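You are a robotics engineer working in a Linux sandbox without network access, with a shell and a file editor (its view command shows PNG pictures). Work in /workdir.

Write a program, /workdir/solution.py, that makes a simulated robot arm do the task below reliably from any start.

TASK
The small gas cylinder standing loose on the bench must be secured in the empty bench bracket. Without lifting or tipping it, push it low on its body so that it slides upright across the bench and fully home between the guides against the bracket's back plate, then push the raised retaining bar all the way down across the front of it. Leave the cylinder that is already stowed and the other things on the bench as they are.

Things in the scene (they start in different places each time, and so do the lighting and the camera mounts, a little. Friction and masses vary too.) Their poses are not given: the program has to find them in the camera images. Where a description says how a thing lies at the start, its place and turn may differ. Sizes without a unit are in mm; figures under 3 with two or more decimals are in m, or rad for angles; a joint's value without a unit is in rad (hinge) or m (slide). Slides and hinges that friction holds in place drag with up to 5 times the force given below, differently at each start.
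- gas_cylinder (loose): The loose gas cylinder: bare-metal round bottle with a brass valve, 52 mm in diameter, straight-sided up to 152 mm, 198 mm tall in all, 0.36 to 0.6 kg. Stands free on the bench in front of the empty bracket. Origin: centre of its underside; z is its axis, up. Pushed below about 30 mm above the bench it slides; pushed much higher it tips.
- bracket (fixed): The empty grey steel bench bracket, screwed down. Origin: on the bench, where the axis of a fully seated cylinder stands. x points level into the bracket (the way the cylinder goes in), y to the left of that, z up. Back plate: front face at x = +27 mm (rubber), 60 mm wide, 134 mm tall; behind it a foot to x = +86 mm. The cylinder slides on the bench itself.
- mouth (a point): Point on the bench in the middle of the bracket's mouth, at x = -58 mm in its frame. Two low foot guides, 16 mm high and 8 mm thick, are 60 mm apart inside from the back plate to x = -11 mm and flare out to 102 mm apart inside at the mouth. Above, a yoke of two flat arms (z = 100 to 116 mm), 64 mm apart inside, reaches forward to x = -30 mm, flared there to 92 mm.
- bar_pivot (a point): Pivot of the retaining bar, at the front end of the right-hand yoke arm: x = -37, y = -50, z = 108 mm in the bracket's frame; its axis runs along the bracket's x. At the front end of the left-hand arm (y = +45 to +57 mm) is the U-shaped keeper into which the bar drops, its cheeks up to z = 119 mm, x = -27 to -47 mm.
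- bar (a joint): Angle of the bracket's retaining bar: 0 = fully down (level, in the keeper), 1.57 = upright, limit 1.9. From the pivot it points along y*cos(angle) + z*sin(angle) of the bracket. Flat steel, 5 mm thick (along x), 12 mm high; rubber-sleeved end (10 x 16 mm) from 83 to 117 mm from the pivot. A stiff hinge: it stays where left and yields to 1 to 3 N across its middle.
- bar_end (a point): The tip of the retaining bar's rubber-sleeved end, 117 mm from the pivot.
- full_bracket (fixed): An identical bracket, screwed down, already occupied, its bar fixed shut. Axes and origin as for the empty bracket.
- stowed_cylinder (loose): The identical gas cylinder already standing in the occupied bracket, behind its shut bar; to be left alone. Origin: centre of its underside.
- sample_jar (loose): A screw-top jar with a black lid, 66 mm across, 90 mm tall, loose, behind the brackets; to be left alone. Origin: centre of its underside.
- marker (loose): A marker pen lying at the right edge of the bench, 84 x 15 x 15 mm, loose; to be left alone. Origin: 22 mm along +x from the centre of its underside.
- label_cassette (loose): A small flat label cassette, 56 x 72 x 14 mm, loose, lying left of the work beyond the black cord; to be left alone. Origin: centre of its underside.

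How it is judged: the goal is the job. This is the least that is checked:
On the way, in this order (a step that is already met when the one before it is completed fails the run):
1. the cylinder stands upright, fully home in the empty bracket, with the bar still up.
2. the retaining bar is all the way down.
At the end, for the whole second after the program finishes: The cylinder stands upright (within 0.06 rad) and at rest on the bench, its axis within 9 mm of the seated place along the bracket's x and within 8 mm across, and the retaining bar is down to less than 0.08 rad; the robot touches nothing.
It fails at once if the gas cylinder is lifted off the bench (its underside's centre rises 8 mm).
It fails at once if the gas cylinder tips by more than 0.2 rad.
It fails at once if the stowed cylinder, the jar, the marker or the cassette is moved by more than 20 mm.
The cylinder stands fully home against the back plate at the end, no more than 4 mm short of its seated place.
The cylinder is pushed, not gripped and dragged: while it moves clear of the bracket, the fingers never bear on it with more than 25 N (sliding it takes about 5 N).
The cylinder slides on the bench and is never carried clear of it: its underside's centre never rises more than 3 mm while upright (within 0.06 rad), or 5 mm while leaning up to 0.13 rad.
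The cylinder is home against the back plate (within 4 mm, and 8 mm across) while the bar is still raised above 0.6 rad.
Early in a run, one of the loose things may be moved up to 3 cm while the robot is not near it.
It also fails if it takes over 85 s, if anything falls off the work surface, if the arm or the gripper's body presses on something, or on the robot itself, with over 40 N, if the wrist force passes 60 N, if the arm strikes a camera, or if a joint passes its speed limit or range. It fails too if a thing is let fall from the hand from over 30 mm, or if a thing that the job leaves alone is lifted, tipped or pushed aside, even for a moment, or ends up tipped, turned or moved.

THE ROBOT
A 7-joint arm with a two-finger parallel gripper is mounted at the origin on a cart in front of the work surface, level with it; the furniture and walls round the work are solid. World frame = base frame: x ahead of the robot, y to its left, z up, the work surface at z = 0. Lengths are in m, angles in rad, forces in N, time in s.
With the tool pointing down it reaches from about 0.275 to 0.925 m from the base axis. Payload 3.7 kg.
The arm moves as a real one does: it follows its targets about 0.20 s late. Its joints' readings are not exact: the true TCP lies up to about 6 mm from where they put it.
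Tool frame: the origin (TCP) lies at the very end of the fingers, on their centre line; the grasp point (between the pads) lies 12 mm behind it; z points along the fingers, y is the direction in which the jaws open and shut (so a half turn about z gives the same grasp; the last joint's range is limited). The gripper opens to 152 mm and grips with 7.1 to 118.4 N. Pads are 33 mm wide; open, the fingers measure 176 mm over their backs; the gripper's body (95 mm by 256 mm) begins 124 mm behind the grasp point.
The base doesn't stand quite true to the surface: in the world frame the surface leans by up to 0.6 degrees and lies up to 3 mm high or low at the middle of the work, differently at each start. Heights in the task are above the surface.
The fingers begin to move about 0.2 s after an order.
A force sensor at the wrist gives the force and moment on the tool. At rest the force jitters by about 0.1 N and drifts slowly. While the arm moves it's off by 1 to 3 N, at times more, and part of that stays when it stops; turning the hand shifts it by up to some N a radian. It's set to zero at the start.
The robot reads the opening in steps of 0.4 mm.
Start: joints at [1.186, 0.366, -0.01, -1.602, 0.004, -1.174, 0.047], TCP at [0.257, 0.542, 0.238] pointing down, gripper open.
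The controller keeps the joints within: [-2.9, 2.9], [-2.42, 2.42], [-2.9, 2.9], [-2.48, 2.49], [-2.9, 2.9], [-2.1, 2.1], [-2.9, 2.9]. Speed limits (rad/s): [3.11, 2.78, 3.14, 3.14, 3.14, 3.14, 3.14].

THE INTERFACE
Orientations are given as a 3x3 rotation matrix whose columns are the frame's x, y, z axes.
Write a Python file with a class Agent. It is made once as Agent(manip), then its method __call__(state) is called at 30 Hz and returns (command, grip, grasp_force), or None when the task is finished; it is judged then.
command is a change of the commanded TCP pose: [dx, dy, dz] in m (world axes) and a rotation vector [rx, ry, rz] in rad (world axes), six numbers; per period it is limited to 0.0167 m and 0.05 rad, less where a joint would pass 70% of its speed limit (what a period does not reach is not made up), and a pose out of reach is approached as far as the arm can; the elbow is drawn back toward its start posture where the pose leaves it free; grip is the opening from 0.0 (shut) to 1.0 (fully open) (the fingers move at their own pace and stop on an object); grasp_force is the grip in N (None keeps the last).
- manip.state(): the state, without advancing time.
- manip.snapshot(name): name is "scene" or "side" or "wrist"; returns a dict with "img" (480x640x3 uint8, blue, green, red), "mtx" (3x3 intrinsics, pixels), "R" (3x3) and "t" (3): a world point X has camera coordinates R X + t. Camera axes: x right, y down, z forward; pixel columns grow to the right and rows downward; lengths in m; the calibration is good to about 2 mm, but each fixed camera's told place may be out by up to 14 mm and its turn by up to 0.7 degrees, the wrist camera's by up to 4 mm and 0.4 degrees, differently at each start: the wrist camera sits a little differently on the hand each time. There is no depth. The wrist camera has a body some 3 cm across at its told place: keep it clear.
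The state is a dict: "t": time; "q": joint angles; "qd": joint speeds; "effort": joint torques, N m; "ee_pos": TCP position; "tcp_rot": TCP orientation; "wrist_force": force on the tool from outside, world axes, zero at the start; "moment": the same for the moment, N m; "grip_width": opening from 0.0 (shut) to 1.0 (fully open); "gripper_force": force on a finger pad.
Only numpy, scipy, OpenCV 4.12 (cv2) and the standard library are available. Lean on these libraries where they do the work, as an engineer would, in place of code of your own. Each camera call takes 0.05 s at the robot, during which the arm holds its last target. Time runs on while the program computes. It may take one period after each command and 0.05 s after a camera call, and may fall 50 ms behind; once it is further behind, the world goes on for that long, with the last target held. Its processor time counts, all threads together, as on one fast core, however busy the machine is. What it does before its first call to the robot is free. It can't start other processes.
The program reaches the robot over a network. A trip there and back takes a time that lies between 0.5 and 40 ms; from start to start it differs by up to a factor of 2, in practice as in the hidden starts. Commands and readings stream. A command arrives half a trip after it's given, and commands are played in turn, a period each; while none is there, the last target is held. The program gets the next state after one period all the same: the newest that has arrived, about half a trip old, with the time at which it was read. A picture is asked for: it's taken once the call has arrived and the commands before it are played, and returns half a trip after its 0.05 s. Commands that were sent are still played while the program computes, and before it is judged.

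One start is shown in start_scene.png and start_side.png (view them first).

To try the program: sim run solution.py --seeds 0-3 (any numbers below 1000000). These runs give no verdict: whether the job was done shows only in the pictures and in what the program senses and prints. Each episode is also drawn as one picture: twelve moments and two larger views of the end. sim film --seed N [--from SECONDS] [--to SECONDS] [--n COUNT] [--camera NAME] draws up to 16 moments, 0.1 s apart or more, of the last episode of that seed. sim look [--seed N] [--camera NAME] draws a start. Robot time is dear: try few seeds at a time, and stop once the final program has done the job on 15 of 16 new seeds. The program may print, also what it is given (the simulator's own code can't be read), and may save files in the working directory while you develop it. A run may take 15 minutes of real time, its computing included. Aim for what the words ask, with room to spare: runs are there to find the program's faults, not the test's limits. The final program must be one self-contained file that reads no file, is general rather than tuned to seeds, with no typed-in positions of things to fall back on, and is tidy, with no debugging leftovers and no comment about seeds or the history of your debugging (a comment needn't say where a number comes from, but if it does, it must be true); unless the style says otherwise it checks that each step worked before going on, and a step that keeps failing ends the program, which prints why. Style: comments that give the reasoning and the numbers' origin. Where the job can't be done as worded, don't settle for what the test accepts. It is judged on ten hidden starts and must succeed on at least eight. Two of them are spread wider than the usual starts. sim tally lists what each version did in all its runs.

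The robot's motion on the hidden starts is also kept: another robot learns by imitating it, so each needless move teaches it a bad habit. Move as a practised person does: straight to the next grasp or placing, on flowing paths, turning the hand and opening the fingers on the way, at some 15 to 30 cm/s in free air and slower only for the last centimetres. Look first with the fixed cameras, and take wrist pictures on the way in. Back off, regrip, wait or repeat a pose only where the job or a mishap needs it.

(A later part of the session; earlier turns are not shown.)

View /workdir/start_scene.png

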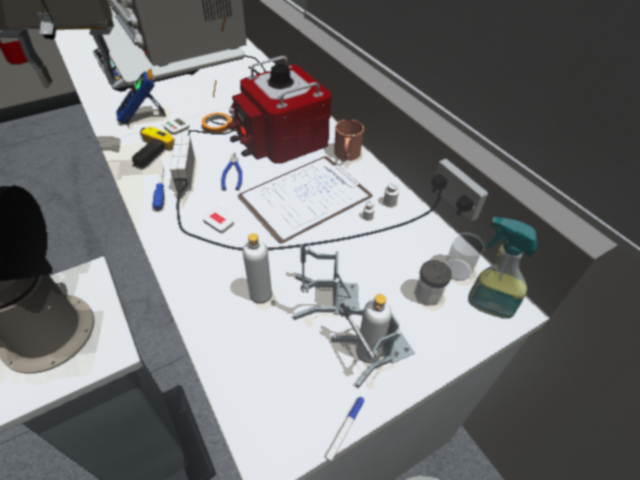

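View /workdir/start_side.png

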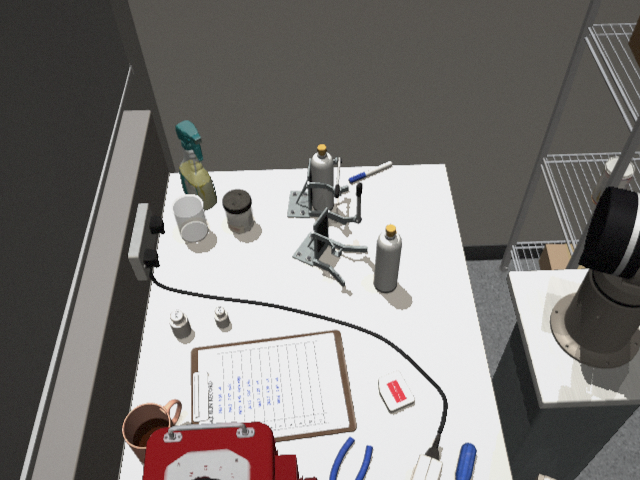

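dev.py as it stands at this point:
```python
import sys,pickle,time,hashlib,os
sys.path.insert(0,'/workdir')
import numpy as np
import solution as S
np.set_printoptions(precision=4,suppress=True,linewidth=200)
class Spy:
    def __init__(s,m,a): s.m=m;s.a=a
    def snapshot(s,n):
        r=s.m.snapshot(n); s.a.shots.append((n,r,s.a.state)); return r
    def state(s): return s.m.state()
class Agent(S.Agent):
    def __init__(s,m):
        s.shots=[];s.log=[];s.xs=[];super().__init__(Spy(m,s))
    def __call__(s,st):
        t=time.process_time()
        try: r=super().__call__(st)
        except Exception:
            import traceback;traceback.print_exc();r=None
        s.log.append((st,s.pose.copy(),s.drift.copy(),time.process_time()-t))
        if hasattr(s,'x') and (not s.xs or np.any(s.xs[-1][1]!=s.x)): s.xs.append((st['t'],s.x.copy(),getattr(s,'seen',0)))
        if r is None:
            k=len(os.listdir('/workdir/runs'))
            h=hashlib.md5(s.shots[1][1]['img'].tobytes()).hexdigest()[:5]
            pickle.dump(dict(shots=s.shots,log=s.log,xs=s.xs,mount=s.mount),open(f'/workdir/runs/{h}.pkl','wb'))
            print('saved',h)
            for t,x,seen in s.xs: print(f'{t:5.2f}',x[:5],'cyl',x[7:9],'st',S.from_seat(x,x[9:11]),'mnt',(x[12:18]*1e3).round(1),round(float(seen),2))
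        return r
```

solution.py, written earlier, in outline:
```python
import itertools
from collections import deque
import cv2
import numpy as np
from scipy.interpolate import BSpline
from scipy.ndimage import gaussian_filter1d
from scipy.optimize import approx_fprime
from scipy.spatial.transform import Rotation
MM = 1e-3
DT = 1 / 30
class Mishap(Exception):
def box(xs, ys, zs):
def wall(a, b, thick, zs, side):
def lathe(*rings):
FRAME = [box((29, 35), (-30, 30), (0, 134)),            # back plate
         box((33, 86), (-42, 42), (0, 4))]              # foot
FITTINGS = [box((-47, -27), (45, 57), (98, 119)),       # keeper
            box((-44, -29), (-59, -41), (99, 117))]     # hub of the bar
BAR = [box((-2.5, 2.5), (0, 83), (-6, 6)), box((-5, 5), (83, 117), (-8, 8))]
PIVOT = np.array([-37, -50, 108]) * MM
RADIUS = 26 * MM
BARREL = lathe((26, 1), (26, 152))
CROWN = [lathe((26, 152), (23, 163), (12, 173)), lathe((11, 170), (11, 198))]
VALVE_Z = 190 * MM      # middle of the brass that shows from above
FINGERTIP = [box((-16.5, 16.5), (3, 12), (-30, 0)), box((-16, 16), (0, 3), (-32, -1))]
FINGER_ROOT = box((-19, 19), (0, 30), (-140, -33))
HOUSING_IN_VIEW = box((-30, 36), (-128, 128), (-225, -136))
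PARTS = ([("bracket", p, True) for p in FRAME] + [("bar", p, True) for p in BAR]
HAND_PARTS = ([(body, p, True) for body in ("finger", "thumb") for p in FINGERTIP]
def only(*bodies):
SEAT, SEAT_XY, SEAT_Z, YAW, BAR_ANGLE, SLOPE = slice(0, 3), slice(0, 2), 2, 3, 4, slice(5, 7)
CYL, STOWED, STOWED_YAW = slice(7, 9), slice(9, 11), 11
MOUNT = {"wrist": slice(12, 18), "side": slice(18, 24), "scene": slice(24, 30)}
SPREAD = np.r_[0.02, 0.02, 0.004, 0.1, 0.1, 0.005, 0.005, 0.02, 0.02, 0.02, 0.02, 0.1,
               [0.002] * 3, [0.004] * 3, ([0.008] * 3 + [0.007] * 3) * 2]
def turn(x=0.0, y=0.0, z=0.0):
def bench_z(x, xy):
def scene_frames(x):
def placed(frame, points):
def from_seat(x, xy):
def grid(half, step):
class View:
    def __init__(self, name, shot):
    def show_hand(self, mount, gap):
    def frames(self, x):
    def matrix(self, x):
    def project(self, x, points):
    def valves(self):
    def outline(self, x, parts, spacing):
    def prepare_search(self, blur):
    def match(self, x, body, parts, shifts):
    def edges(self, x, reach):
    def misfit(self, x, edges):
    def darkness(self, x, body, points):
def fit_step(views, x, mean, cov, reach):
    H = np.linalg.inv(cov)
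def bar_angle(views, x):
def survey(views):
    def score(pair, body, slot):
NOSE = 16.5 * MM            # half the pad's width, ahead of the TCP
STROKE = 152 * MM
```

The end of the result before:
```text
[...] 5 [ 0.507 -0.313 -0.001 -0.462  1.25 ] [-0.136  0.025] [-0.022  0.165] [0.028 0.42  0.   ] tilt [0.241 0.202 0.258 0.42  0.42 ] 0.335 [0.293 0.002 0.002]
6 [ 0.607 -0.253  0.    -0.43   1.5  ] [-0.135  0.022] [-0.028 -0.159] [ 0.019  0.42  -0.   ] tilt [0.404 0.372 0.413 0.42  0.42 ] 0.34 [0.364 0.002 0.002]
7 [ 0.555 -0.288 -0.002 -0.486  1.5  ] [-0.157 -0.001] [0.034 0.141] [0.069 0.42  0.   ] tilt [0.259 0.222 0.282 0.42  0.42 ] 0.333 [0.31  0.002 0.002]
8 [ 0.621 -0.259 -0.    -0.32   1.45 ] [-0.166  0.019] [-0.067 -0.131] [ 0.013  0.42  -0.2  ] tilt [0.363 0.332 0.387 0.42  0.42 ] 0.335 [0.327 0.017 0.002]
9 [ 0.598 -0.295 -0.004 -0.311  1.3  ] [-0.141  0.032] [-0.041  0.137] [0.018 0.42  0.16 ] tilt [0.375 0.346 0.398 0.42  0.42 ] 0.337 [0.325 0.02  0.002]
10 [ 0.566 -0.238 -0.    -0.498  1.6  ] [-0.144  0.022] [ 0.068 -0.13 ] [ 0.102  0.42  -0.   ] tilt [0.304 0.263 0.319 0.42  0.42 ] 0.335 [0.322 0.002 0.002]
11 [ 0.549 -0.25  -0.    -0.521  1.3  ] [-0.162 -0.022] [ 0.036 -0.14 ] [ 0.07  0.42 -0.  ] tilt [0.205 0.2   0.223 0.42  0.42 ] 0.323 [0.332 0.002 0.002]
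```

```bash
cd /workdir; sim run dev.py --seeds 2
```

```text
seed 2: ran (8.23 s, 0.24 s of it while the program computed)
  peaks (forces smoothed over 0.04 s; joint_speed as a share of its limit): {'wrist_N': 16.27, 'joint_speed': 0.33}
  printed:
    Giving up: the hand met something on its way
    saved b6716
     0.00 [ 0.6063 -0.2012 -0.0004 -0.5068  1.3   ] cyl [ 0.476  -0.1342] st [ 0.0682 -0.1483] mnt [0. 0. 0. 0. 0. 0.] 0.0
     3.38 [ 0.6043 -0.2129 -0.0017 -0.5206  1.4298] cyl [ 0.473  -0.1455] st [ 0.0728 -0.1474] mnt [ 1.5  3.2  1.1 -2.9  2.4  1.5] 0.62
     4.03 [ 0.604  -0.2106 -0.0034 -0.5161  1.4296] cyl [ 0.4724 -0.1433] st [ 0.073  -0.1485] mnt [ 0.4  3.1  1.  -2.9  6.8  1.3] 0.61
     6.47 [ 0.6042 -0.2113 -0.0051 -0.516   1.4273] cyl [ 0.5159 -0.1665] st [ 0.0747 -0.1487] mnt [ 0.6  2.7  1.  -4.7  6.3  2. ] 0.44
seed 2 drawn, picture: /workdir/pics/film_14_2.png
1 run
```

View /workdir/pics/film_14_2.png

```bash
cd /workdir; cat > an.py <<'E'
from solution import *
import pickle,sys
np.set_printoptions(precision=1,suppress=True,linewidth=220)
def draw(v,x,S=1.5):
    im=cv2.warpAffine(v.img,np.array([[S,0,0],[0,S,0]],float),(int(640*S),int(400*S)),flags=cv2.INTER_CUBIC)
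    fr=v.frames(x)
    for b,(p,n) in v.outline(x,v.parts,4).items():
        for u in v.project(x,placed(fr[b],p)):
            cv2.circle(im,tuple((u*S).round().astype(int).tolist()),1,(0,0,255) if b in('bracket','bar','finger','thumb') else (0,200,0),-1)
    return im
def wviews(d):
    V=[]
    for n,s,st in d['shots'][3:]:
        if n=='wrist':
            v=View(n,s);v.show_hand(d['mount'],st['grip_width']*STROKE);v.time=st['t'];V.append(v)
    return V
if __name__=='__main__':
    d=pickle.load(open(f'runs/{sys.argv[1]}.pkl','rb'))
    t0,t1,k=(float(a) for a in sys.argv[2:5])
    x=d['xs'][-1][1]
    for st,p,dr,cpu in d['log'][::int(k)]:
        if t0<=st['t']<=t1:
            h=hand_pose(st['ee_pos'],st['tcp_rot']);T=turn(z=x[3])
            print(f"{st['t']:5.2f} cmd",(p[:3]-x[:3])@T*1e3,'is',(h[:3]-x[:3])@T*1e3,np.degrees(h[3:]),'F',st['wrist_force']@T,'dr',dr[:3]*1e3,np.round(st['q'],2).tolist(),round(st['grip_width']*152,1),int(cpu*1e3))
    ims=[draw(v,next((x for t,x,_ in d['xs'] if t>v.time),x)) for v in wviews(d)]
    if len(ims)%2: ims.append(ims[0]*0)
    cv2.imwrite('m.png',np.vstack([np.hstack(ims[i:i+2]) for i in range(0,len(ims),2)]))
E
python3 an.py b6716 0 9 3
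```

View /workdir/m.png

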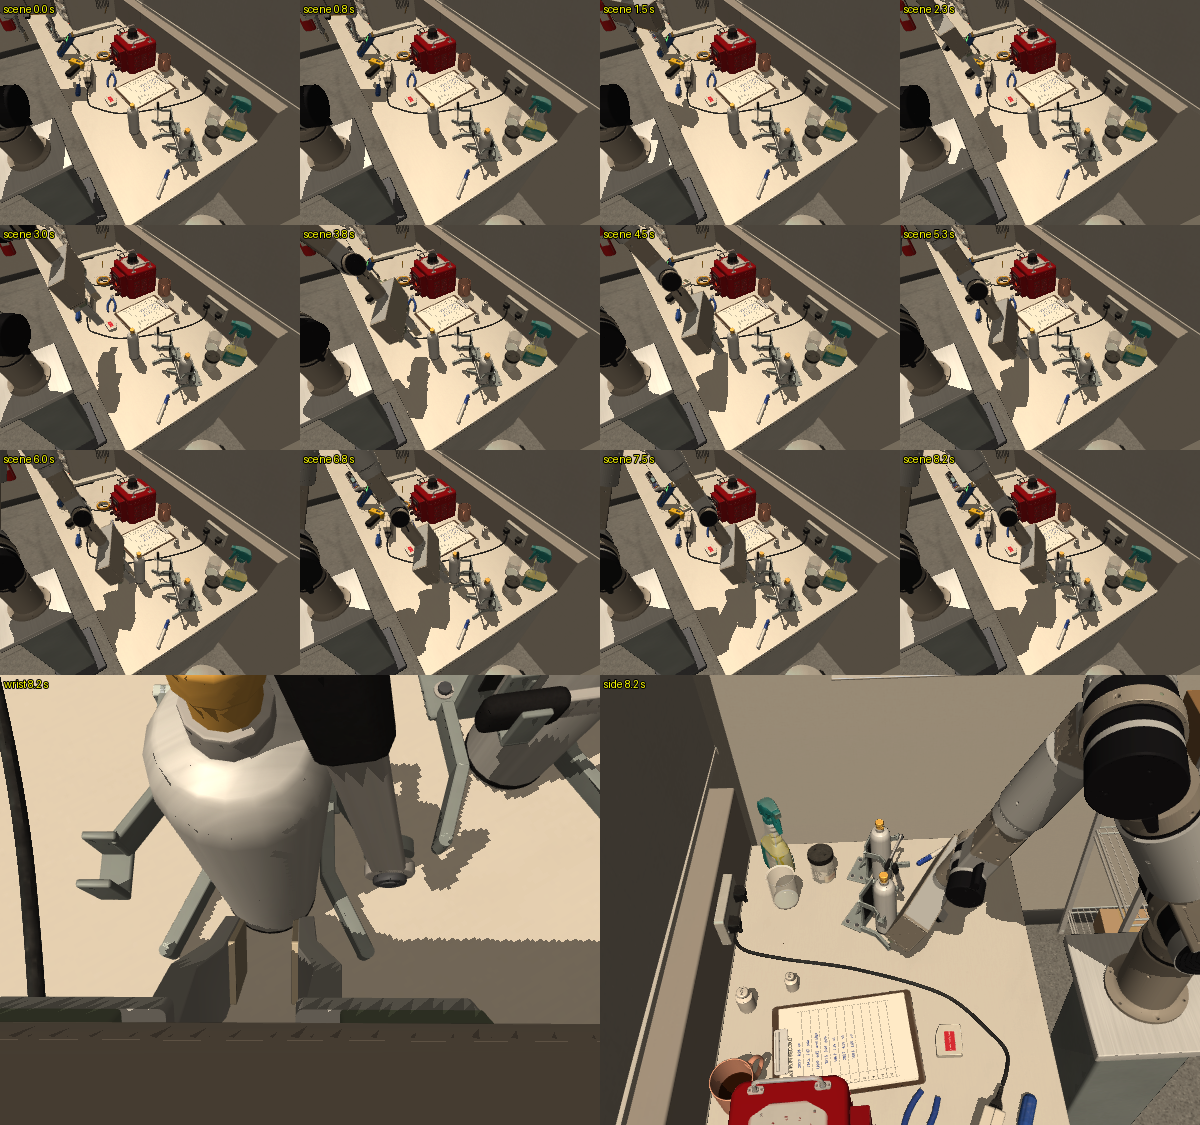

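```text
 0.00 cmd [-674.5  499.6  242.8] is [-674.9  500.   242.8] [64.6 -0.1  0. ] F [0. 0. 0.] dr [0. 0. 0.] [1.19, 0.37, -0.01, -1.6, 0.0, -1.17, 0.05] 151.9 360
 0.56 cmd [-671.1  496.   242.9] is [-674.9  500.   242.9] [64.6 -0.1  0. ] F [ 0.2 -0.1 -0. ] dr [0. 0. 0.] [1.19, 0.37, -0.01, -1.6, 0.0, -1.17, 0.05] 151.9 0
 0.66 cmd [-664.2  488.7  243.1] is [-674.9  500.   242.8] [64.6 -0.1  0. ] F [ 0.1  0.1 -0.1] dr [0. 0. 0.] [1.19, 0.37, -0.01, -1.6, 0.0, -1.17, 0.05] 151.9 0
 0.76 cmd [-653.9  477.9  243.4] is [-673.6  498.6  241.8] [64.1 -0.  -0. ] F [-0.8  1.1 -0.3] dr [0. 0. 0.] [1.19, 0.36, -0.01, -1.61, 0.0, -1.17, 0.05] 151.9 0
 0.86 cmd [-640.1  463.4  243.7] is [-666.4  492.8  241.3] [62.6  0.3 -0.2] F [ 0.5  1.2 -0.3] dr [ 0.1  0.  -0.2] [1.19, 0.35, -0.02, -1.63, 0.0, -1.15, 0.07] 151.9 0
 0.96 cmd [-622.9  445.2  244.2] is [-656.2  483.3  242.5] [60.   1.  -0.2] F [-0.5  0.5  1.1] dr [ 0.4  0.1 -0.4] [1.19, 0.33, -0.04, -1.66, 0.01, -1.13, 0.1] 151.9 0
 1.06 cmd [-603.6  424.9  244.7] is [-643.4  470.8  243.8] [56.8  1.9 -0.2] F [-0.6 -0.1  0.4] dr [ 0.7  0.2 -0.3] [1.19, 0.3, -0.06, -1.7, 0.01, -1.11, 0.13] 151.9 0
 1.16 cmd [-584.4  404.6  245.2] is [-628.5  454.8  244.7] [52.7  3.  -0.2] F [-0.5 -0.5  0.5] dr [ 1.1  0.2 -0.2] [1.19, 0.27, -0.09, -1.75, 0.01, -1.07, 0.18] 151.9 0
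 1.26 cmd [-565.1  384.3  245.6] is [-612.7  435.7  245.3] [48.   4.2  0.1] F [ 0.  -1.6 -0.4] dr [ 1.2  0.3 -0.1] [1.2, 0.23, -0.12, -1.81, 0.01, -1.04, 0.24] 151.9 1
 1.36 cmd [-545.8  364.   246.1] is [-595.3  415.5  246. ] [43.1  5.4  0.2] F [-0.6 -1.7 -1.6] dr [1.1 0.4 0. ] [1.21, 0.19, -0.15, -1.86, 0.0, -1.0, 0.31] 151.9 1
 1.46 cmd [-526.5  343.7  246.5] is [-576.1  395.1  246.6] [38.3  6.7  0.2] F [ 0.2 -0.2 -1.6] dr [1.  0.5 0.2] [1.21, 0.15, -0.18, -1.91, -0.01, -0.97, 0.38] 151.9 0
 1.56 cmd [-507.2  323.4  246.8] is [-556.8  374.7  247. ] [33.6  7.9  0.2] F [-0.8 -0.3 -0.7] dr [0.9 0.5 0.3] [1.22, 0.11, -0.21, -1.96, -0.04, -0.95, 0.45] 151.9 0
 1.66 cmd [-488.   303.1  247.1] is [-537.5  354.2  247.2] [29.   9.1  0.2] F [-0.7 -2.  -0.5] dr [0.8 0.6 0.5] [1.22, 0.07, -0.23, -2.01, -0.07, -0.92, 0.53] 151.9 1
 1.76 cmd [-468.7  282.8  247.3] is [-518.3  333.7  247.4] [24.6 10.3  0.1] F [ 1.2 -2.3 -0.3] dr [0.6 0.6 0.6] [1.22, 0.03, -0.25, -2.06, -0.1, -0.9, 0.61] 151.9 0
 1.86 cmd [-449.4  262.5  247.5] is [-500.9  313.8  247.4] [20.5 11.4  0.1] F [-0.9 -2.  -0.5] dr [0.4 0.5 0.6] [1.22, -0.0, -0.26, -2.1, -0.14, -0.89, 0.68] 151.9 0
 1.96 cmd [-430.1  242.2  247.5] is [-483.1  294.2  247.5] [16.5 12.5  0.1] F [-1.6 -2.1  0.3] dr [0.  0.5 0.7] [1.22, -0.03, -0.28, -2.13, -0.18, -0.87, 0.76] 151.9 0
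 2.06 cmd [-410.8  221.9  247.3] is [-464.1  274.3  247.5] [12.5 13.6  0.1] F [ 0.  -2.4 -1. ] dr [-0.3  0.5  0.7] [1.2, -0.07, -0.29, -2.17, -0.22, -0.86, 0.83] 151.9 0
 2.16 cmd [-391.6  201.6  247. ] is [-444.6  254.5  247.4] [ 8.5 14.6  0.1] F [-1.1 -1.6  0.1] dr [-0.5  0.3  0.7] [1.18, -0.1, -0.29, -2.2, -0.26, -0.86, 0.89] 151.9 0
 2.26 cmd [-372.3  181.3  246.4] is [-424.9  234.6  247.2] [ 4.7 15.6  0.1] F [-1.2 -2.1  0.1] dr [-0.7  0.2  0.6] [1.16, -0.12, -0.3, -2.23, -0.3, -0.85, 0.95] 151.9 1
 2.36 cmd [-353.   161.   245.5] is [-405.4  214.9  246.9] [ 1.1 16.6  0.1] F [-1.8 -1.6 -0.1] dr [-0.8  0.2  0.6] [1.13, -0.14, -0.31, -2.25, -0.33, -0.84, 1.0] 151.9 1
 2.46 cmd [-333.8  140.7  244.1] is [-385.8  195.   246.4] [-2.4 17.5  0.1] F [-1.7 -2.9 -0.4] dr [-0.8  0.2  0.5] [1.1, -0.16, -0.33, -2.28, -0.37, -0.84, 1.04] 151.9 0
 2.56 cmd [-314.5  120.5  242.1] is [-366.3  175.2  245.7] [-5.7 18.4  0.1] F [-1.4 -2.2  0.8] dr [-0.8  0.3  0.5] [1.07, -0.18, -0.34, -2.29, -0.4, -0.83, 1.07] 151.9 0
 2.66 cmd [-295.3  100.3  239.3] is [-346.8  155.3  244.5] [-8.8 19.2  0.1] F [-2.7 -2.2 -0.9] dr [-0.8  0.4  0.4] [1.04, -0.19, -0.37, -2.31, -0.43, -0.82, 1.09] 151.9 0
 2.76 cmd [-276.3   80.2  235.2] is [-327.4  135.5  242.9] [-11.8  20.    0.1] F [-2.2 -1.  -1.3] dr [-0.6  0.4  0.3] [1.01, -0.19, -0.39, -2.32, -0.46, -0.8, 1.11] 151.9 0
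 2.86 cmd [-257.5   60.4  229.1] is [-308.1  115.8  240.8] [-14.5  20.7   0.2] F [-2.5 -1.9 -0.6] dr [-0.5  0.4  0.2] [0.98, -0.19, -0.43, -2.33, -0.48, -0.78, 1.11] 151.9 0
 2.96 cmd [-239.3   41.3  219.8] is [-288.8   96.4  238.8] [-17.1  21.5   0.6] F [-2.  -2.8  0.8] dr [-0.2  0.5  0.3] [0.95, -0.19, -0.47, -2.34, -0.51, -0.75, 1.11] 151.9 1
 3.06 cmd [-222.8   23.9  205.7] is [-269.8   77.3  234.3] [-19.5  22.2   0.9] F [-2.3 -3.1  0.9] dr [0.1 0.5 0.4] [0.92, -0.18, -0.51, -2.35, -0.52, -0.72, 1.1] 151.9 8
 3.24 cmd [-210.9   11.4  187.1] is [-240.1   44.2  218.8] [-23.3  22.9   0.6] F [-0.7 -4.6 -1. ] dr [0.4 0.7 0.1] [0.87, -0.12, -0.6, -2.36, -0.54, -0.62, 1.07] 151.9 9
 3.34 cmd [-204.5    4.7  166.4] is [-229.3   34.4  211. ] [-24.3  23.4   0.6] F [-1.6 -1.8  1.9] dr [ 0.6  0.9 -0.2] [0.85, -0.09, -0.63, -2.37, -0.54, -0.57, 1.05] 151.9 7
 3.44 cmd [-201.6   -0.   146.4] is [-217.4   24.6  198.5] [-25.1  23.9   0.5] F [-1.7 -2.2  1.8] dr [ 1.1  1.3 -0.5] [0.82, -0.04, -0.67, -2.38, -0.53, -0.49, 1.02] 142.9 1
 3.54 cmd [-200.    -4.5  128.4] is [-210.1   15.4  180.2] [-26.   24.    0.3] F [-0.8 -1.3  0.1] dr [ 1.5  1.9 -0.9] [0.78, 0.03, -0.69, -2.4, -0.5, -0.4, 0.98] 122.0 0
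 3.64 cmd [-199.1   -7.1  112.7] is [-205.4    5.2  161.3] [-26.8  23.6  -0.1] F [-1.4 -3.8  0.3] dr [ 1.4  2.3 -1.2] [0.71, 0.1, -0.68, -2.41, -0.45, -0.32, 0.91] 100.0 0
 3.74 cmd [-198.6   -8.3   98.9] is [-202.5   -3.2  143.7] [-27.4  22.8  -0.4] F [-1.8 -3.4 -0.6] dr [ 1.  2. -1.] [0.62, 0.14, -0.64, -2.42, -0.38, -0.27, 0.83] 77.2 10
 3.92 cmd [-198.2   -8.8   86.8] is [-198.7   -9.3  117.9] [-27.8  21.3  -0.4] F [-2.  -1.7 -0.5] dr [ 0.9  1.6 -0.9] [0.45, 0.2, -0.53, -2.43, -0.29, -0.21, 0.7] 36.1 9
 4.03 cmd [-197.7   -9.1   76.1] is [-197.5  -10.6  109.3] [-27.9  20.7  -0.3] F [-1.8 -2.5 -0.2] dr [ 0.9  1.2 -0.9] [0.4, 0.21, -0.49, -2.43, -0.26, -0.19, 0.66] 27.1 9
 4.12 cmd [-197.8   -8.6   66.2] is [-196.7  -10.7   99.7] [-27.9  20.1  -0.2] F [-2.6 -2.9  0.5] dr [ 1.   0.8 -0.9] [0.35, 0.23, -0.45, -2.44, -0.23, -0.18, 0.63] 26.0 1
 4.22 cmd [-197.6   -8.2   57.3] is [-196.2  -10.4   89.2] [-27.8  19.5  -0.2] F [-2.2 -1.9 -0.1] dr [ 1.1  0.5 -0.9] [0.3, 0.25, -0.42, -2.44, -0.2, -0.16, 0.59] 26.0 1
 4.33 cmd [-197.1   -7.9   49.6] is [-196.2  -10.1   79. ] [-27.8  18.8  -0.2] F [-1.5 -2.1 -0.3] dr [ 1.2  0.3 -1. ] [0.26, 0.27, -0.38, -2.44, -0.18, -0.14, 0.56] 26.0 0
 4.42 cmd [-196.1   -7.7   42.8] is [-196.1   -9.4   69.6] [-27.7  18.2  -0.2] F [-2.7 -2.7  0. ] dr [ 1.3  0.2 -0.9] [0.23, 0.29, -0.36, -2.44, -0.16, -0.13, 0.54] 26.0 0
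 4.53 cmd [-194.6   -7.6   36.7] is [-196.2   -8.4   60.1] [-27.5  17.7  -0.3] F [-2.8 -2.4  0.4] dr [ 1.5  0.1 -0.9] [0.21, 0.32, -0.33, -2.44, -0.14, -0.11, 0.52] 26.0 0
 4.62 cmd [-192.4   -7.5   31.6] is [-196.3   -7.9   50.9] [-27.4  17.2  -0.3] F [-2.  -2.5  0. ] dr [ 1.6  0.1 -0.9] [0.19, 0.34, -0.32, -2.44, -0.12, -0.1, 0.5] 26.0 0
 4.72 cmd [-189.4   -7.4   27.6] is [-195.8   -7.9   43.1] [-27.4  16.8  -0.4] F [-1.8 -2.1  0.1] dr [ 1.6  0.1 -0.9] [0.17, 0.36, -0.3, -2.45, -0.11, -0.08, 0.48] 26.0 1
 4.83 cmd [-185.7   -7.3   25.1] is [-194.3   -8.    36.8] [-27.4  16.7  -0.3] F [-2.3 -1.7 -0.4] dr [ 1.6  0.  -0.9] [0.15, 0.37, -0.29, -2.45, -0.09, -0.07, 0.47] 26.0 0
 4.92 cmd [-181.9   -7.1   23.8] is [-192.2   -8.1   31.9] [-27.5  16.7  -0.3] F [-2.4 -2.6 -0.3] dr [ 1.6 -0.1 -0.9] [0.15, 0.39, -0.28, -2.45, -0.08, -0.05, 0.45] 26.0 0
 5.03 cmd [-178.4   -7.    23.3] is [-189.7   -8.2   28.2] [-27.5  17.   -0.3] F [-2.  -2.3 -0.5] dr [ 1.6 -0.2 -0.9] [0.14, 0.4, -0.28, -2.45, -0.07, -0.04, 0.44] 26.0 0
 5.12 cmd [-174.9   -6.9   23. ] is [-187.1   -8.1   25.8] [-27.4  17.3  -0.3] F [-1.9 -2.8 -0.4] dr [ 1.5 -0.2 -0.8] [0.14, 0.41, -0.28, -2.45, -0.06, -0.02, 0.43] 26.0 1
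 5.22 cmd [-171.4   -6.8   22.9] is [-184.4   -7.    24.2] [-27.4  17.6  -0.2] F [-2.5 -2.3 -0.4] dr [ 1.3 -0.1 -0.8] [0.14, 0.42, -0.28, -2.45, -0.05, -0.01, 0.42] 26.0 0
 5.33 cmd [-167.8   -6.6   22.9] is [-180.6   -6.7   23.4] [-27.4  18.2  -0.1] F [-2.1 -1.9 -0.3] dr [ 1.2  0.1 -0.8] [0.14, 0.43, -0.28, -2.45, -0.03, 0.01, 0.41] 26.0 1
 5.42 cmd [-163.6   -6.3   22.9] is [-175.7   -8.3   23.6] [-27.7  19.   -0.1] F [-2.4 -2.   0.2] dr [ 1.1 -0.  -0.8] [0.14, 0.43, -0.29, -2.45, -0.02, 0.03, 0.4] 26.0 0
 5.53 cmd [-158.7   -6.    22.9] is [-173.    -9.3   23.3] [-27.7  19.5  -0.2] F [-2.7 -2.6 -0.1] dr [ 0.9 -0.4 -0.7] [0.15, 0.44, -0.3, -2.45, -0.01, 0.04, 0.39] 26.0 0
 5.62 cmd [-152.    -5.6   22.9] is [-169.9   -9.1   23. ] [-27.7  19.8  -0.2] F [-5.6 -2.4  0.2] dr [ 0.6 -0.6 -0.7] [0.15, 0.44, -0.3, -2.44, 0.0, 0.05, 0.37] 26.0 0
 5.72 cmd [-143.3   -5.1   22.9] is [-164.    -6.9   23.5] [-27.5  20.3  -0.1] F [-3.8 -1.5 -0.6] dr [ 0.5 -0.7 -0.7] [0.15, 0.45, -0.3, -2.44, 0.01, 0.06, 0.36] 26.0 0
 5.83 cmd [-133.3   -4.5   22.9] is [-157.2   -4.5   23.9] [-27.3  21.   -0.1] F [-4.5 -2.9 -0.7] dr [ 0.6 -0.5 -0.5] [0.15, 0.46, -0.3, -2.43, 0.02, 0.07, 0.35] 26.0 1
 5.92 cmd [-123.3   -3.9   22.9] is [-149.3   -1.9   24. ] [-27.1  21.7  -0. ] F [-4.9 -3.5 -0.6] dr [ 0.8 -0.  -0.4] [0.15, 0.47, -0.3, -2.42, 0.03, 0.08, 0.34] 26.0 0
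 6.03 cmd [-113.3   -3.3   22.9] is [-140.    -0.9   24. ] [-27.1  22.5  -0.1] F [-4.9 -1.5 -0.7] dr [ 1.1  0.5 -0.2] [0.14, 0.48, -0.3, -2.41, 0.04, 0.1, 0.33] 26.0 0
 6.12 cmd [-103.4   -2.7   22.8] is [-129.8   -2.6   24. ] [-27.3  23.2  -0.1] F [-4.5 -1.2 -1. ] dr [ 1.2  0.7 -0.1] [0.13, 0.49, -0.3, -2.4, 0.05, 0.11, 0.32] 26.0 0
 6.31 cmd [-93.4  -2.1  22.8] is [-109.4   -5.8   25.1] [-27.7  24.1  -0.1] F [-4.4 -2.2 -0.8] dr [1.1 0.4 0.2] [0.11, 0.5, -0.29, -2.37, 0.05, 0.11, 0.3] 26.0 2
 6.41 cmd [-83.4  -1.5  22.8] is [-101.2   -4.4   25.3] [-27.7  24.4   0. ] F [-5.  -2.8  0.8] dr [1.  0.2 0.6] [0.09, 0.5, -0.29, -2.36, 0.05, 0.11, 0.3] 26.0 9
 6.51 cmd [-73.4  -0.9  22.7] is [-96.   -3.7  24.4] [-27.7  24.2   0. ] F [-5.1 -2.8 -1.3] dr [ 0.9 -0.   0.8] [0.08, 0.51, -0.28, -2.35, 0.06, 0.1, 0.29] 26.0 0
 6.61 cmd [-63.2  -0.4  22.1] is [-87.7  -2.5  23.9] [-27.7  24.1   0. ] F [-4.5 -3.  -1.9] dr [ 0.9 -0.1  0.9] [0.07, 0.51, -0.27, -2.33, 0.06, 0.08, 0.28] 26.0 0
 6.71 cmd [-53.1  -0.1  21.7] is [-78.2  -1.4  23.4] [-27.9  24.1   0. ] F [-4.2 -1.8 -1.1] dr [ 0.8 -0.1  1. ] [0.06, 0.52, -0.27, -2.31, 0.06, 0.07, 0.28] 26.0 0
 6.81 cmd [-43.8  -0.   21.4] is [-68.9  -0.4  22.4] [-28.4  24.    0. ] F [-8.8 -2.6  7.5] dr [ 0.8 -0.1  1. ] [0.05, 0.53, -0.27, -2.28, 0.07, 0.05, 0.28] 26.0 0
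 6.91 cmd [-39.2  -0.   21.3] is [-60.2   0.9  21. ] [-28.8  23.8   0. ] F [-14.5  -3.   12.6] dr [0.9 0.  0.9] [0.05, 0.54, -0.27, -2.26, 0.08, 0.04, 0.28] 26.0 0
```

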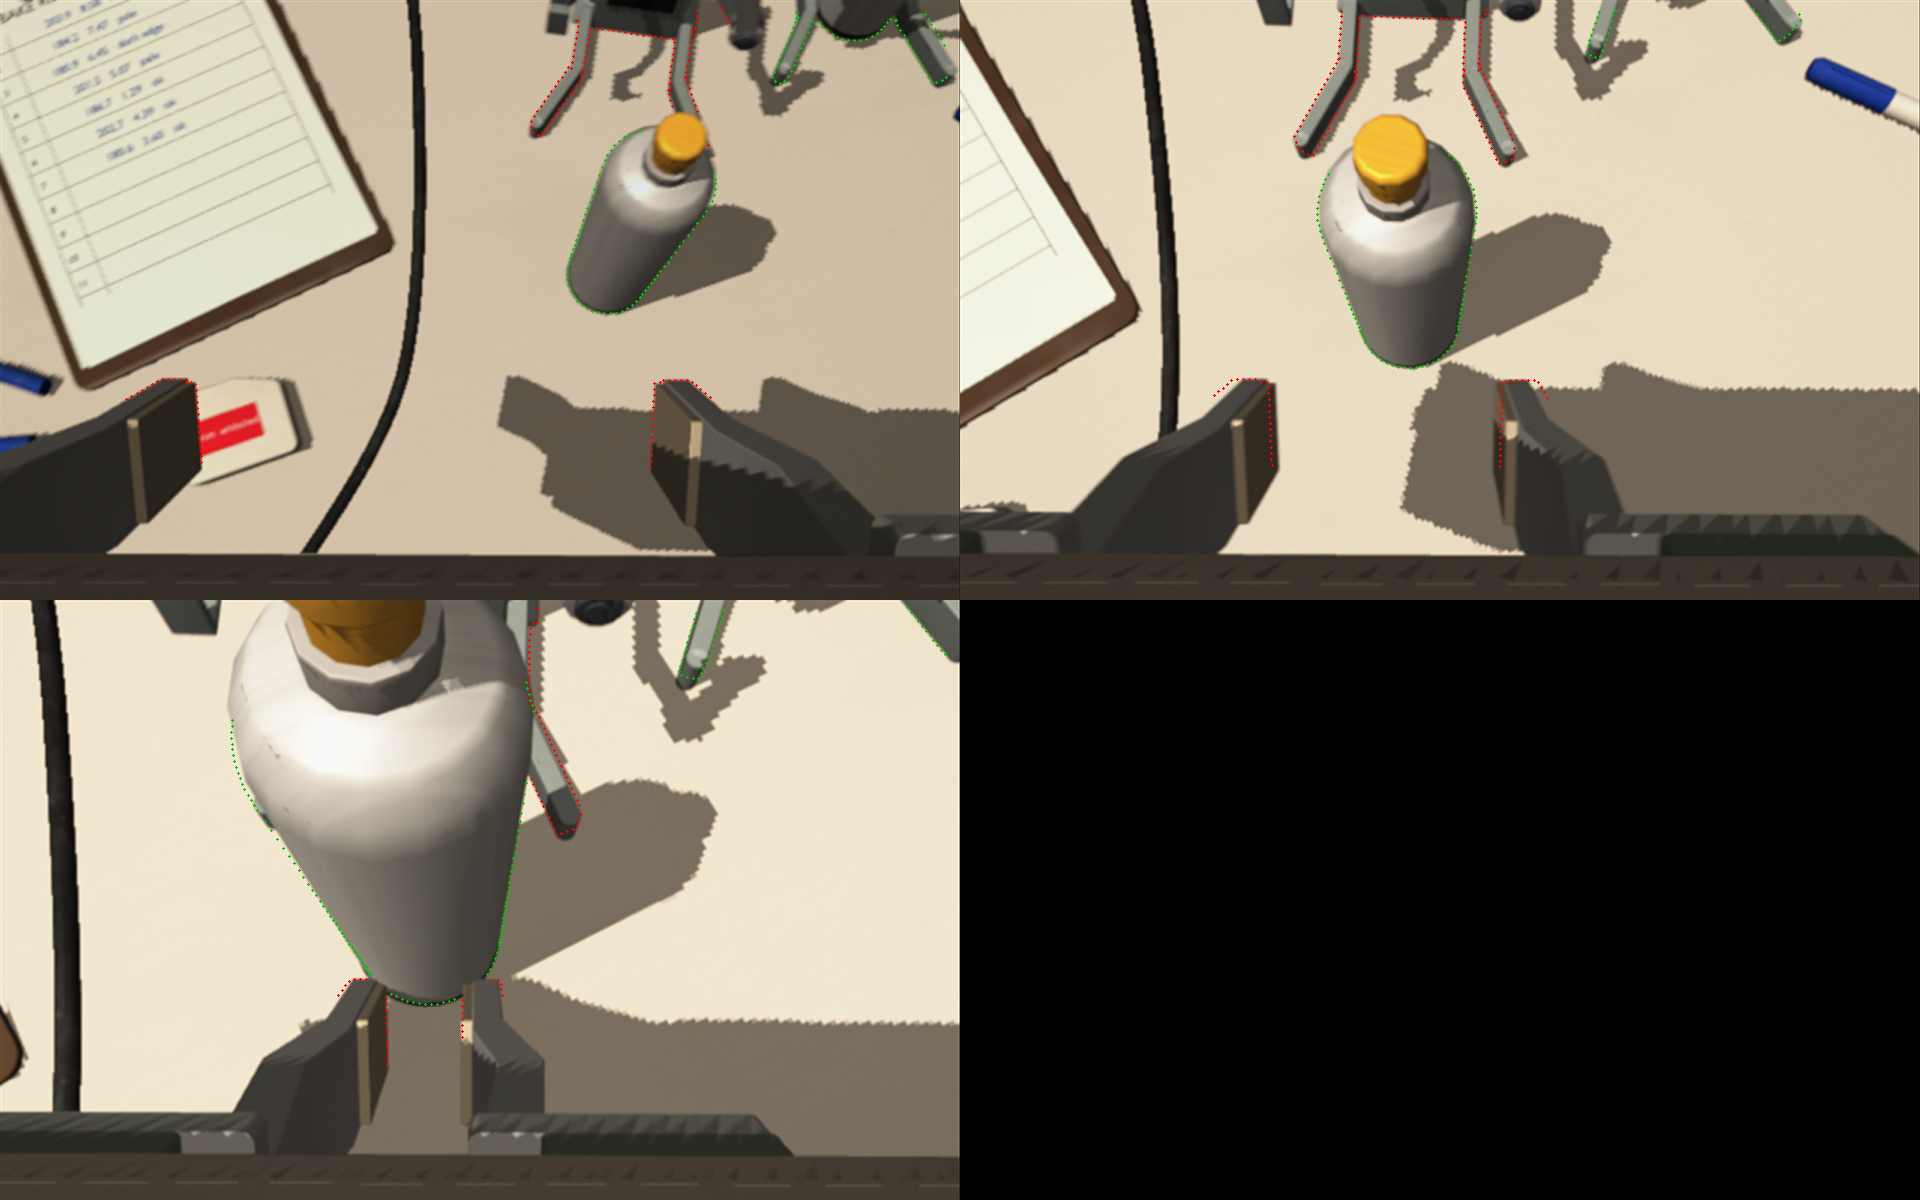

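```bash
cd /workdir; cat > t3.py <<'E'
from an import *
np.set_printoptions(precision=2,suppress=True,linewidth=220)
d=pickle.load(open('runs/b6716.pkl','rb'))
def solo(v,x):
    sp=SPREAD.copy();sp[2]=.02;m=x.copy();m[12:18]=0;m[5:7]=0
    for r in (10,8,8,6,6,4,4,3,3,2,2,2): x,C=fit_step([v],x,m,np.diag(sp**2),r)
    print(x[:3]*1e3,x[3],x[5:9]*1e3,'zcyl',bench_z(x,x[CYL])*1e3,x[12:18]*1e3,'sd',np.sqrt(np.diag(C))[:3]*1e3)
    return x
ims=[]
for v,(t,x,_) in zip(wviews(d),d['xs'][1:]):
    print(x[:3]*1e3,x[5:7]*1e3);x=solo(v,x.copy());ims.append(draw(v,x,3)[:,500:1500])
log,pics=pickle.load(open('data/p2.pkl','rb'))
s=pickle.load(open('data/s4.pkl','rb'));x=survey([View(n,s[n]) for n in('side','scene')])
for p in [pics[1],pics[0]]+pics[2:]:
    v=View('wrist',p['wrist']);v.show_hand(d['mount'],p['st']['grip_width']*STROKE);x=solo(v,x)
    if p is pics[2]: ims.append(draw(v,x,3)[:,700:1700])
cv2.imwrite('m.png',np.vstack([np.hstack(ims[i:i+2]) for i in range(0,len(ims),2)]))
E
python3 t3.py
```

View /workdir/m.png

```text
[ 604.26 -212.93   -1.73] [1.22 0.04]
[ 605.01 -213.61   -2.75] -0.5229263419388706 [  -0.87    0.36  473.08 -145.8 ] zcyl -2.606048088506124 [ 1.67  3.14  1.14 -3.12  2.01  1.47] sd [1.52 1.3  1.97]
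[ 603.96 -210.58   -3.4 ] [0.82 4.4 ]
[ 605.45 -209.86   -3.79] -0.5160827010883319 [  -2.71    2.28  473.01 -141.85] zcyl -3.2796660948240572 [ 3.47  2.58  1.84 -4.43  3.05 -0.77] sd [1.19 0.89 1.83]
[ 604.19 -211.26   -5.1 ] [-1.23  9.14]
[ 603.53 -217.36   -6.92] -0.6053089740640273 [  -7.     10.83  515.41 -165.8 ] zcyl -5.747250717576216 [ 2.4   1.53  1.44 -8.46 -0.71  0.46] sd [0.83 0.75 1.96]
[ 642.62 -273.72   -1.33] -0.5086309574109805 [  -8.61   -1.71  533.34 -176.16] zcyl -0.5589803309002479 [ 0.09 -1.08  2.3  -3.41  4.28 -1.11] sd [1.46 1.27 2.17]
[ 642.9  -273.4    -0.47] -0.5164460191292483 [  -6.57   -2.43  534.56 -176.58] zcyl 0.00817421343291588 [ 0.4  -0.84  1.86 -3.12  3.31 -1.08] sd [2.18 2.14 3.17]
[ 642.51 -274.71   -1.96] -0.5010299216622683 [  -6.13   -2.57  534.25 -177.06] zcyl -1.5452988819122258 [ 0.06 -0.78  2.25 -2.15  4.4  -1.11] sd [1.64 1.3  2.07]
[ 641.12 -272.97   -2.32] -0.5054230793417624 [  -1.75   -1.81  534.76 -175.55] zcyl -2.3063991681042766 [ 0.28 -0.33  2.27 -0.14  3.47 -0.67] sd [1.84 2.73 2.3 ]
[ 641.12 -272.97   -0.19] -0.5054230793417624 [  -0.71   -1.87  535.08 -175.17] zcyl -0.302277549510364 [ 1.49 -0.27  0.22  0.3   2.54 -0.74] sd [20.   20.    3.47]
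```

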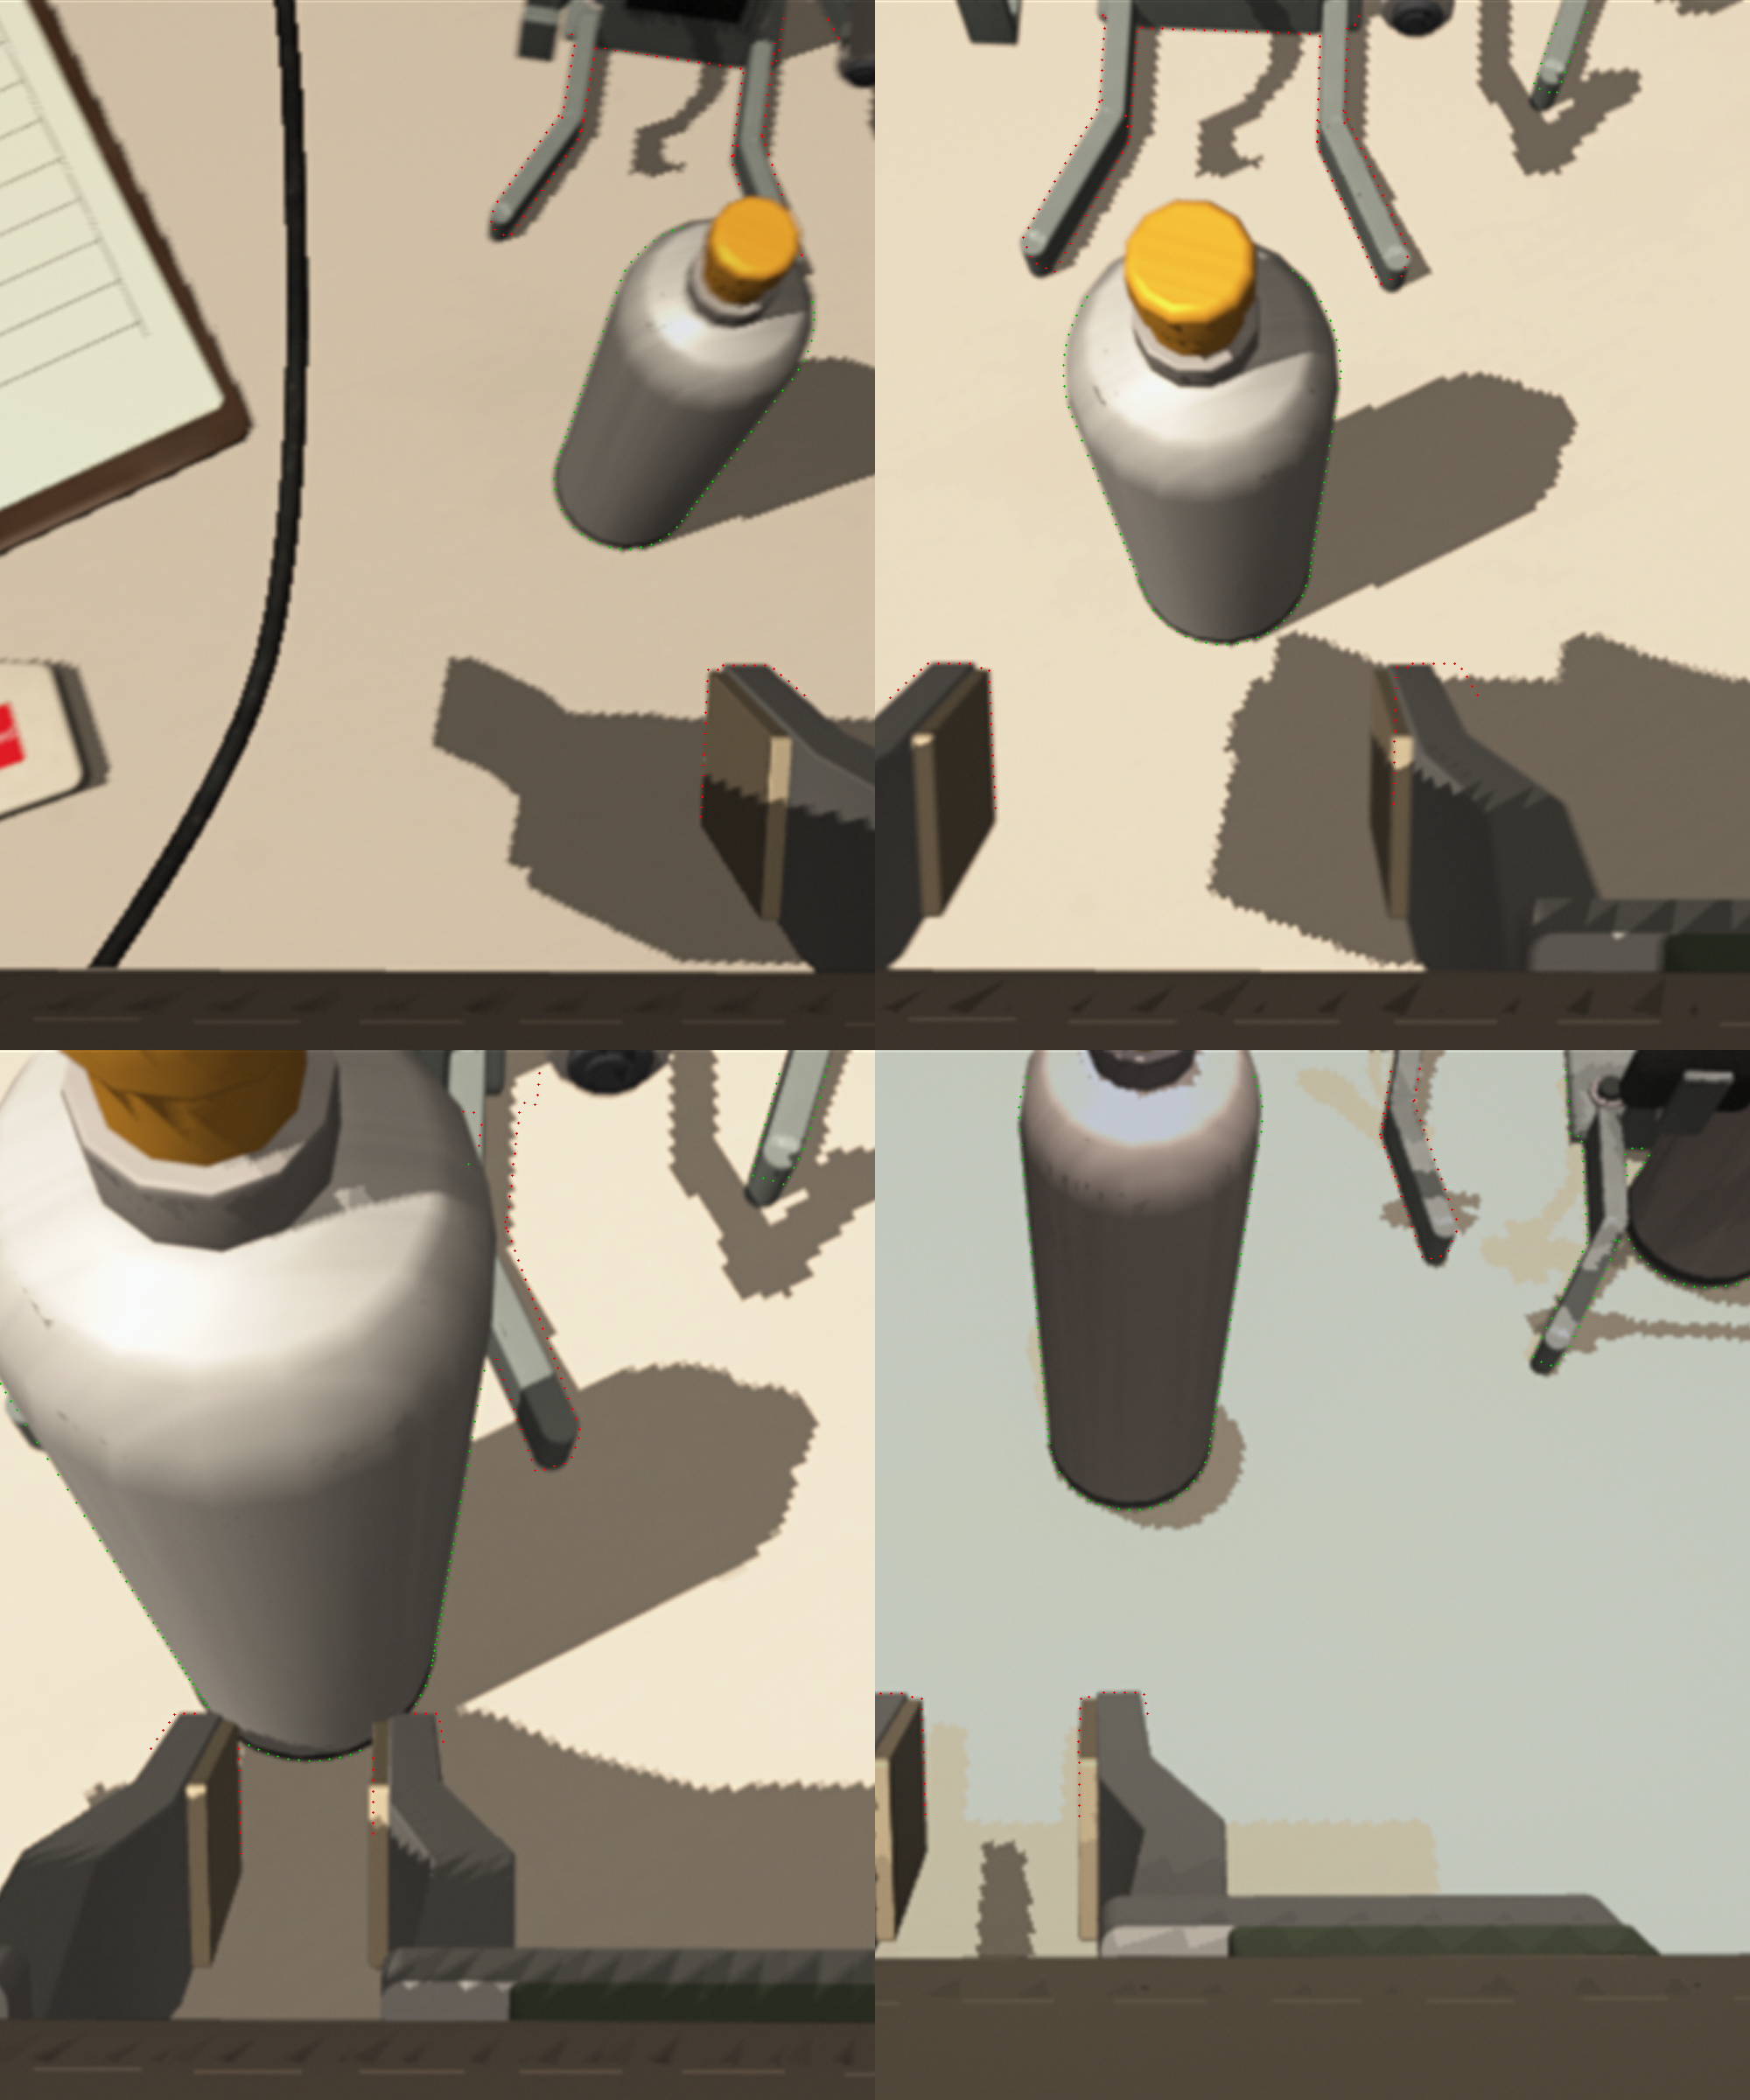

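```bash
cd /workdir; cat > exp1.py <<'E'
import sys
sys.path.insert(0,'/workdir')
import dev, numpy as np, solution as S
from solution import *
class Agent(dev.Agent):
    def go(s,*ps,v=.2,watch=lambda r:False):
        P=curve([s.pose,*ps],40)
        return (yield from s.follow(np.c_[P,np.r_[[v]*39,min(v,.03)]],watch))
    def hold(s,n):
        for _ in range(n): yield s.command(s.pose)
    def touch(s,p):
        yield from s.go(p,v=.08); yield from s.hold(15)
        f0=np.mean(list(s.forces)[-8:],0); rec=[]
        def w(r):
            rec.append((s.where()[2]*1e3,s.pose[2]*1e3,(s.state['wrist_force']-f0)[2])); return rec[-1][2]>4
        yield from s.go(p-[0,0,.03,0,0,0],v=.008,watch=w)
        h=s.where();print('touch tilt',h[4].round(3),'nose z',(h[2]*1e3).round(1),'corner z',((h[2]-.033*np.sin(h[4]))*1e3).round(1),'est',(bench_z(s.x,h[:2])*1e3).round(1))
        for _ in range(10): w(0); yield s.command(s.pose)
        print(np.round(rec[-18:],1).T)
        yield from s.go(p,v=.05)
    def job(s):
        s.pose=s.where();s.trail.append(s.pose)
        shot=s.manip.snapshot('wrist')
        s.mount=shot["R"]@s.state["tcp_rot"],shot["R"]@s.state["ee_pos"]+shot["t"]
        s.x,s.cov=survey(s.fixed_views()),np.diag(SPREAD**2)
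        c=s.x[CYL];a=s.x[YAW];f=np.array([np.cos(a),np.sin(a)]);l=np.array([-f[1],f[0]])
        for b,y,z,t,g in[(.07,.08,.22,.42,.152),(.055,0,.11,.35,GAP),(.055,0,.04,.25,GAP)]:
            s.gap=g
            yield from s.go(np.r_[c-b*f+y*l,z,a,t,0]);yield from s.hold(8)
            s.thought=s.absorb(s.wrist_view(),s.x[CYL],.04);yield from s.hold(10)
            while s.thought: s.think();yield s.command(s.pose)
        c=s.x[CYL]
        yield from s.touch(np.r_[c-.05*f,.026,a,.33,0])
        yield from s.touch(np.r_[c-.085*f,.016,a,.05,0])
E
sim run exp1.py --seeds 2,4,1
```

```text
seed 2: stopped at 13.04 s: the force at the wrist passed 60 N (13.04 s, 0.27 s of it while the program computed)
  peaks (forces smoothed over 0.04 s; joint_speed as a share of its limit): {'wrist_N': 61.79, 'joint_speed': 0.22}
  printed:
    touch tilt 0.329 nose z 8.0 corner z -2.6 est -4.9
seed 4: ran (19.31 s, 0.28 s of it while the program computed)
  peaks (forces smoothed over 0.04 s; joint_speed as a share of its limit): {'wrist_N': 56.82, 'joint_speed': 0.27}
  printed:
    touch tilt 0.333 nose z 11.7 corner z 1.0 est -0.8
    [[13.4 13.2 12.9 12.7 12.5 12.2 11.9 11.7 11.7 11.5 11.4 11.3 11.2 11.2 11.2 11.2 11.2 11.1]
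     [10.5 10.3 10.   9.7  9.5  9.2  8.9  8.7  8.7  8.7  8.7  8.7  8.7  8.7  8.7  8.7  8.7  8.7]
     [-0.2 -0.1 -0.2 -0.2 -0.2 -0.1  0.2  4.4  4.4 12.  22.2 31.3 37.9 41.6 43.2 44.  45.1 46.6]]
    touch tilt 0.049 nose z 3.1 corner z 1.4 est -0.4
    [[ 4.9  4.6  4.3  4.1  3.8  3.6  3.3  3.1  3.1  3.   2.9  2.9  2.9  2.9  2.8  2.8  2.8  2.8]
     [ 3.7  3.5  3.2  2.9  2.7  2.4  2.1  1.9  1.9  1.9  1.9  1.9  1.9  1.9  1.9  1.9  1.9  1.9]
     [ 0.3  0.4  0.2  0.3  0.4  0.4  0.3 11.2 11.2 23.6 30.9 34.4 37.4 40.7 42.8 44.7 46.1 47.1]]
    saved f907b
     0.00 [ 0.6374 -0.2752 -0.0004 -0.5232  1.35  ] cyl [ 0.5304 -0.1772] st [-0.0241 -0.141 ] mnt [0. 0. 0. 0. 0. 0.] 0.0
     5.45 [ 0.6427 -0.2755 -0.0007 -0.514   1.3552] cyl [ 0.5334 -0.1776] st [-0.0262 -0.1407] mnt [ 0.2 -0.7  2.3 -3.2  3.8 -2.7] 0.64
     7.67 [ 0.6427 -0.2752 -0.0028 -0.5147  1.3578] cyl [ 0.5329 -0.1768] st [-0.0261 -0.1412] mnt [-0.1 -0.6  2.4 -2.3  4.7 -3.4] 0.69
     9.54 [ 0.642  -0.2752 -0.0028 -0.5147  1.3577] cyl [ 0.5326 -0.1765] st [-0.0257 -0.1407] mnt [-0.1 -0.5  2.5 -1.9  4.8 -3.5] 0.73
seed 1: stopped at 13.66 s: the force at the wrist passed 60 N (13.66 s, 0.28 s of it while the program computed)
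  peaks (forces smoothed over 0.04 s; joint_speed as a share of its limit): {'wrist_N': 60.06, 'joint_speed': 0.43}
  printed:
    touch tilt 0.33 nose z 9.4 corner z -1.3 est -0.3
    [[11.3 11.  10.7 10.5 10.2  9.9  9.7  9.4  9.4  9.3  9.2  9.1  9.   9.   9.   9.   8.9  8.9]
     [10.3 10.   9.7  9.5  9.2  8.9  8.7  8.4  8.4  8.4  8.4  8.4  8.4  8.4  8.4  8.4  8.4  8.4]
     [ 0.3  0.3  0.4  0.1  0.5  0.3  0.1  8.4  8.4 21.1 31.7 39.  44.2 48.7 52.4 54.7 56.5 57.6]]
seed 1 drawn, picture: /workdir/pics/film_17_1.png
seed 2 drawn, picture: /workdir/pics/film_17_2.png
seed 4 drawn, picture: /workdir/pics/film_17_4.png
3 run
```

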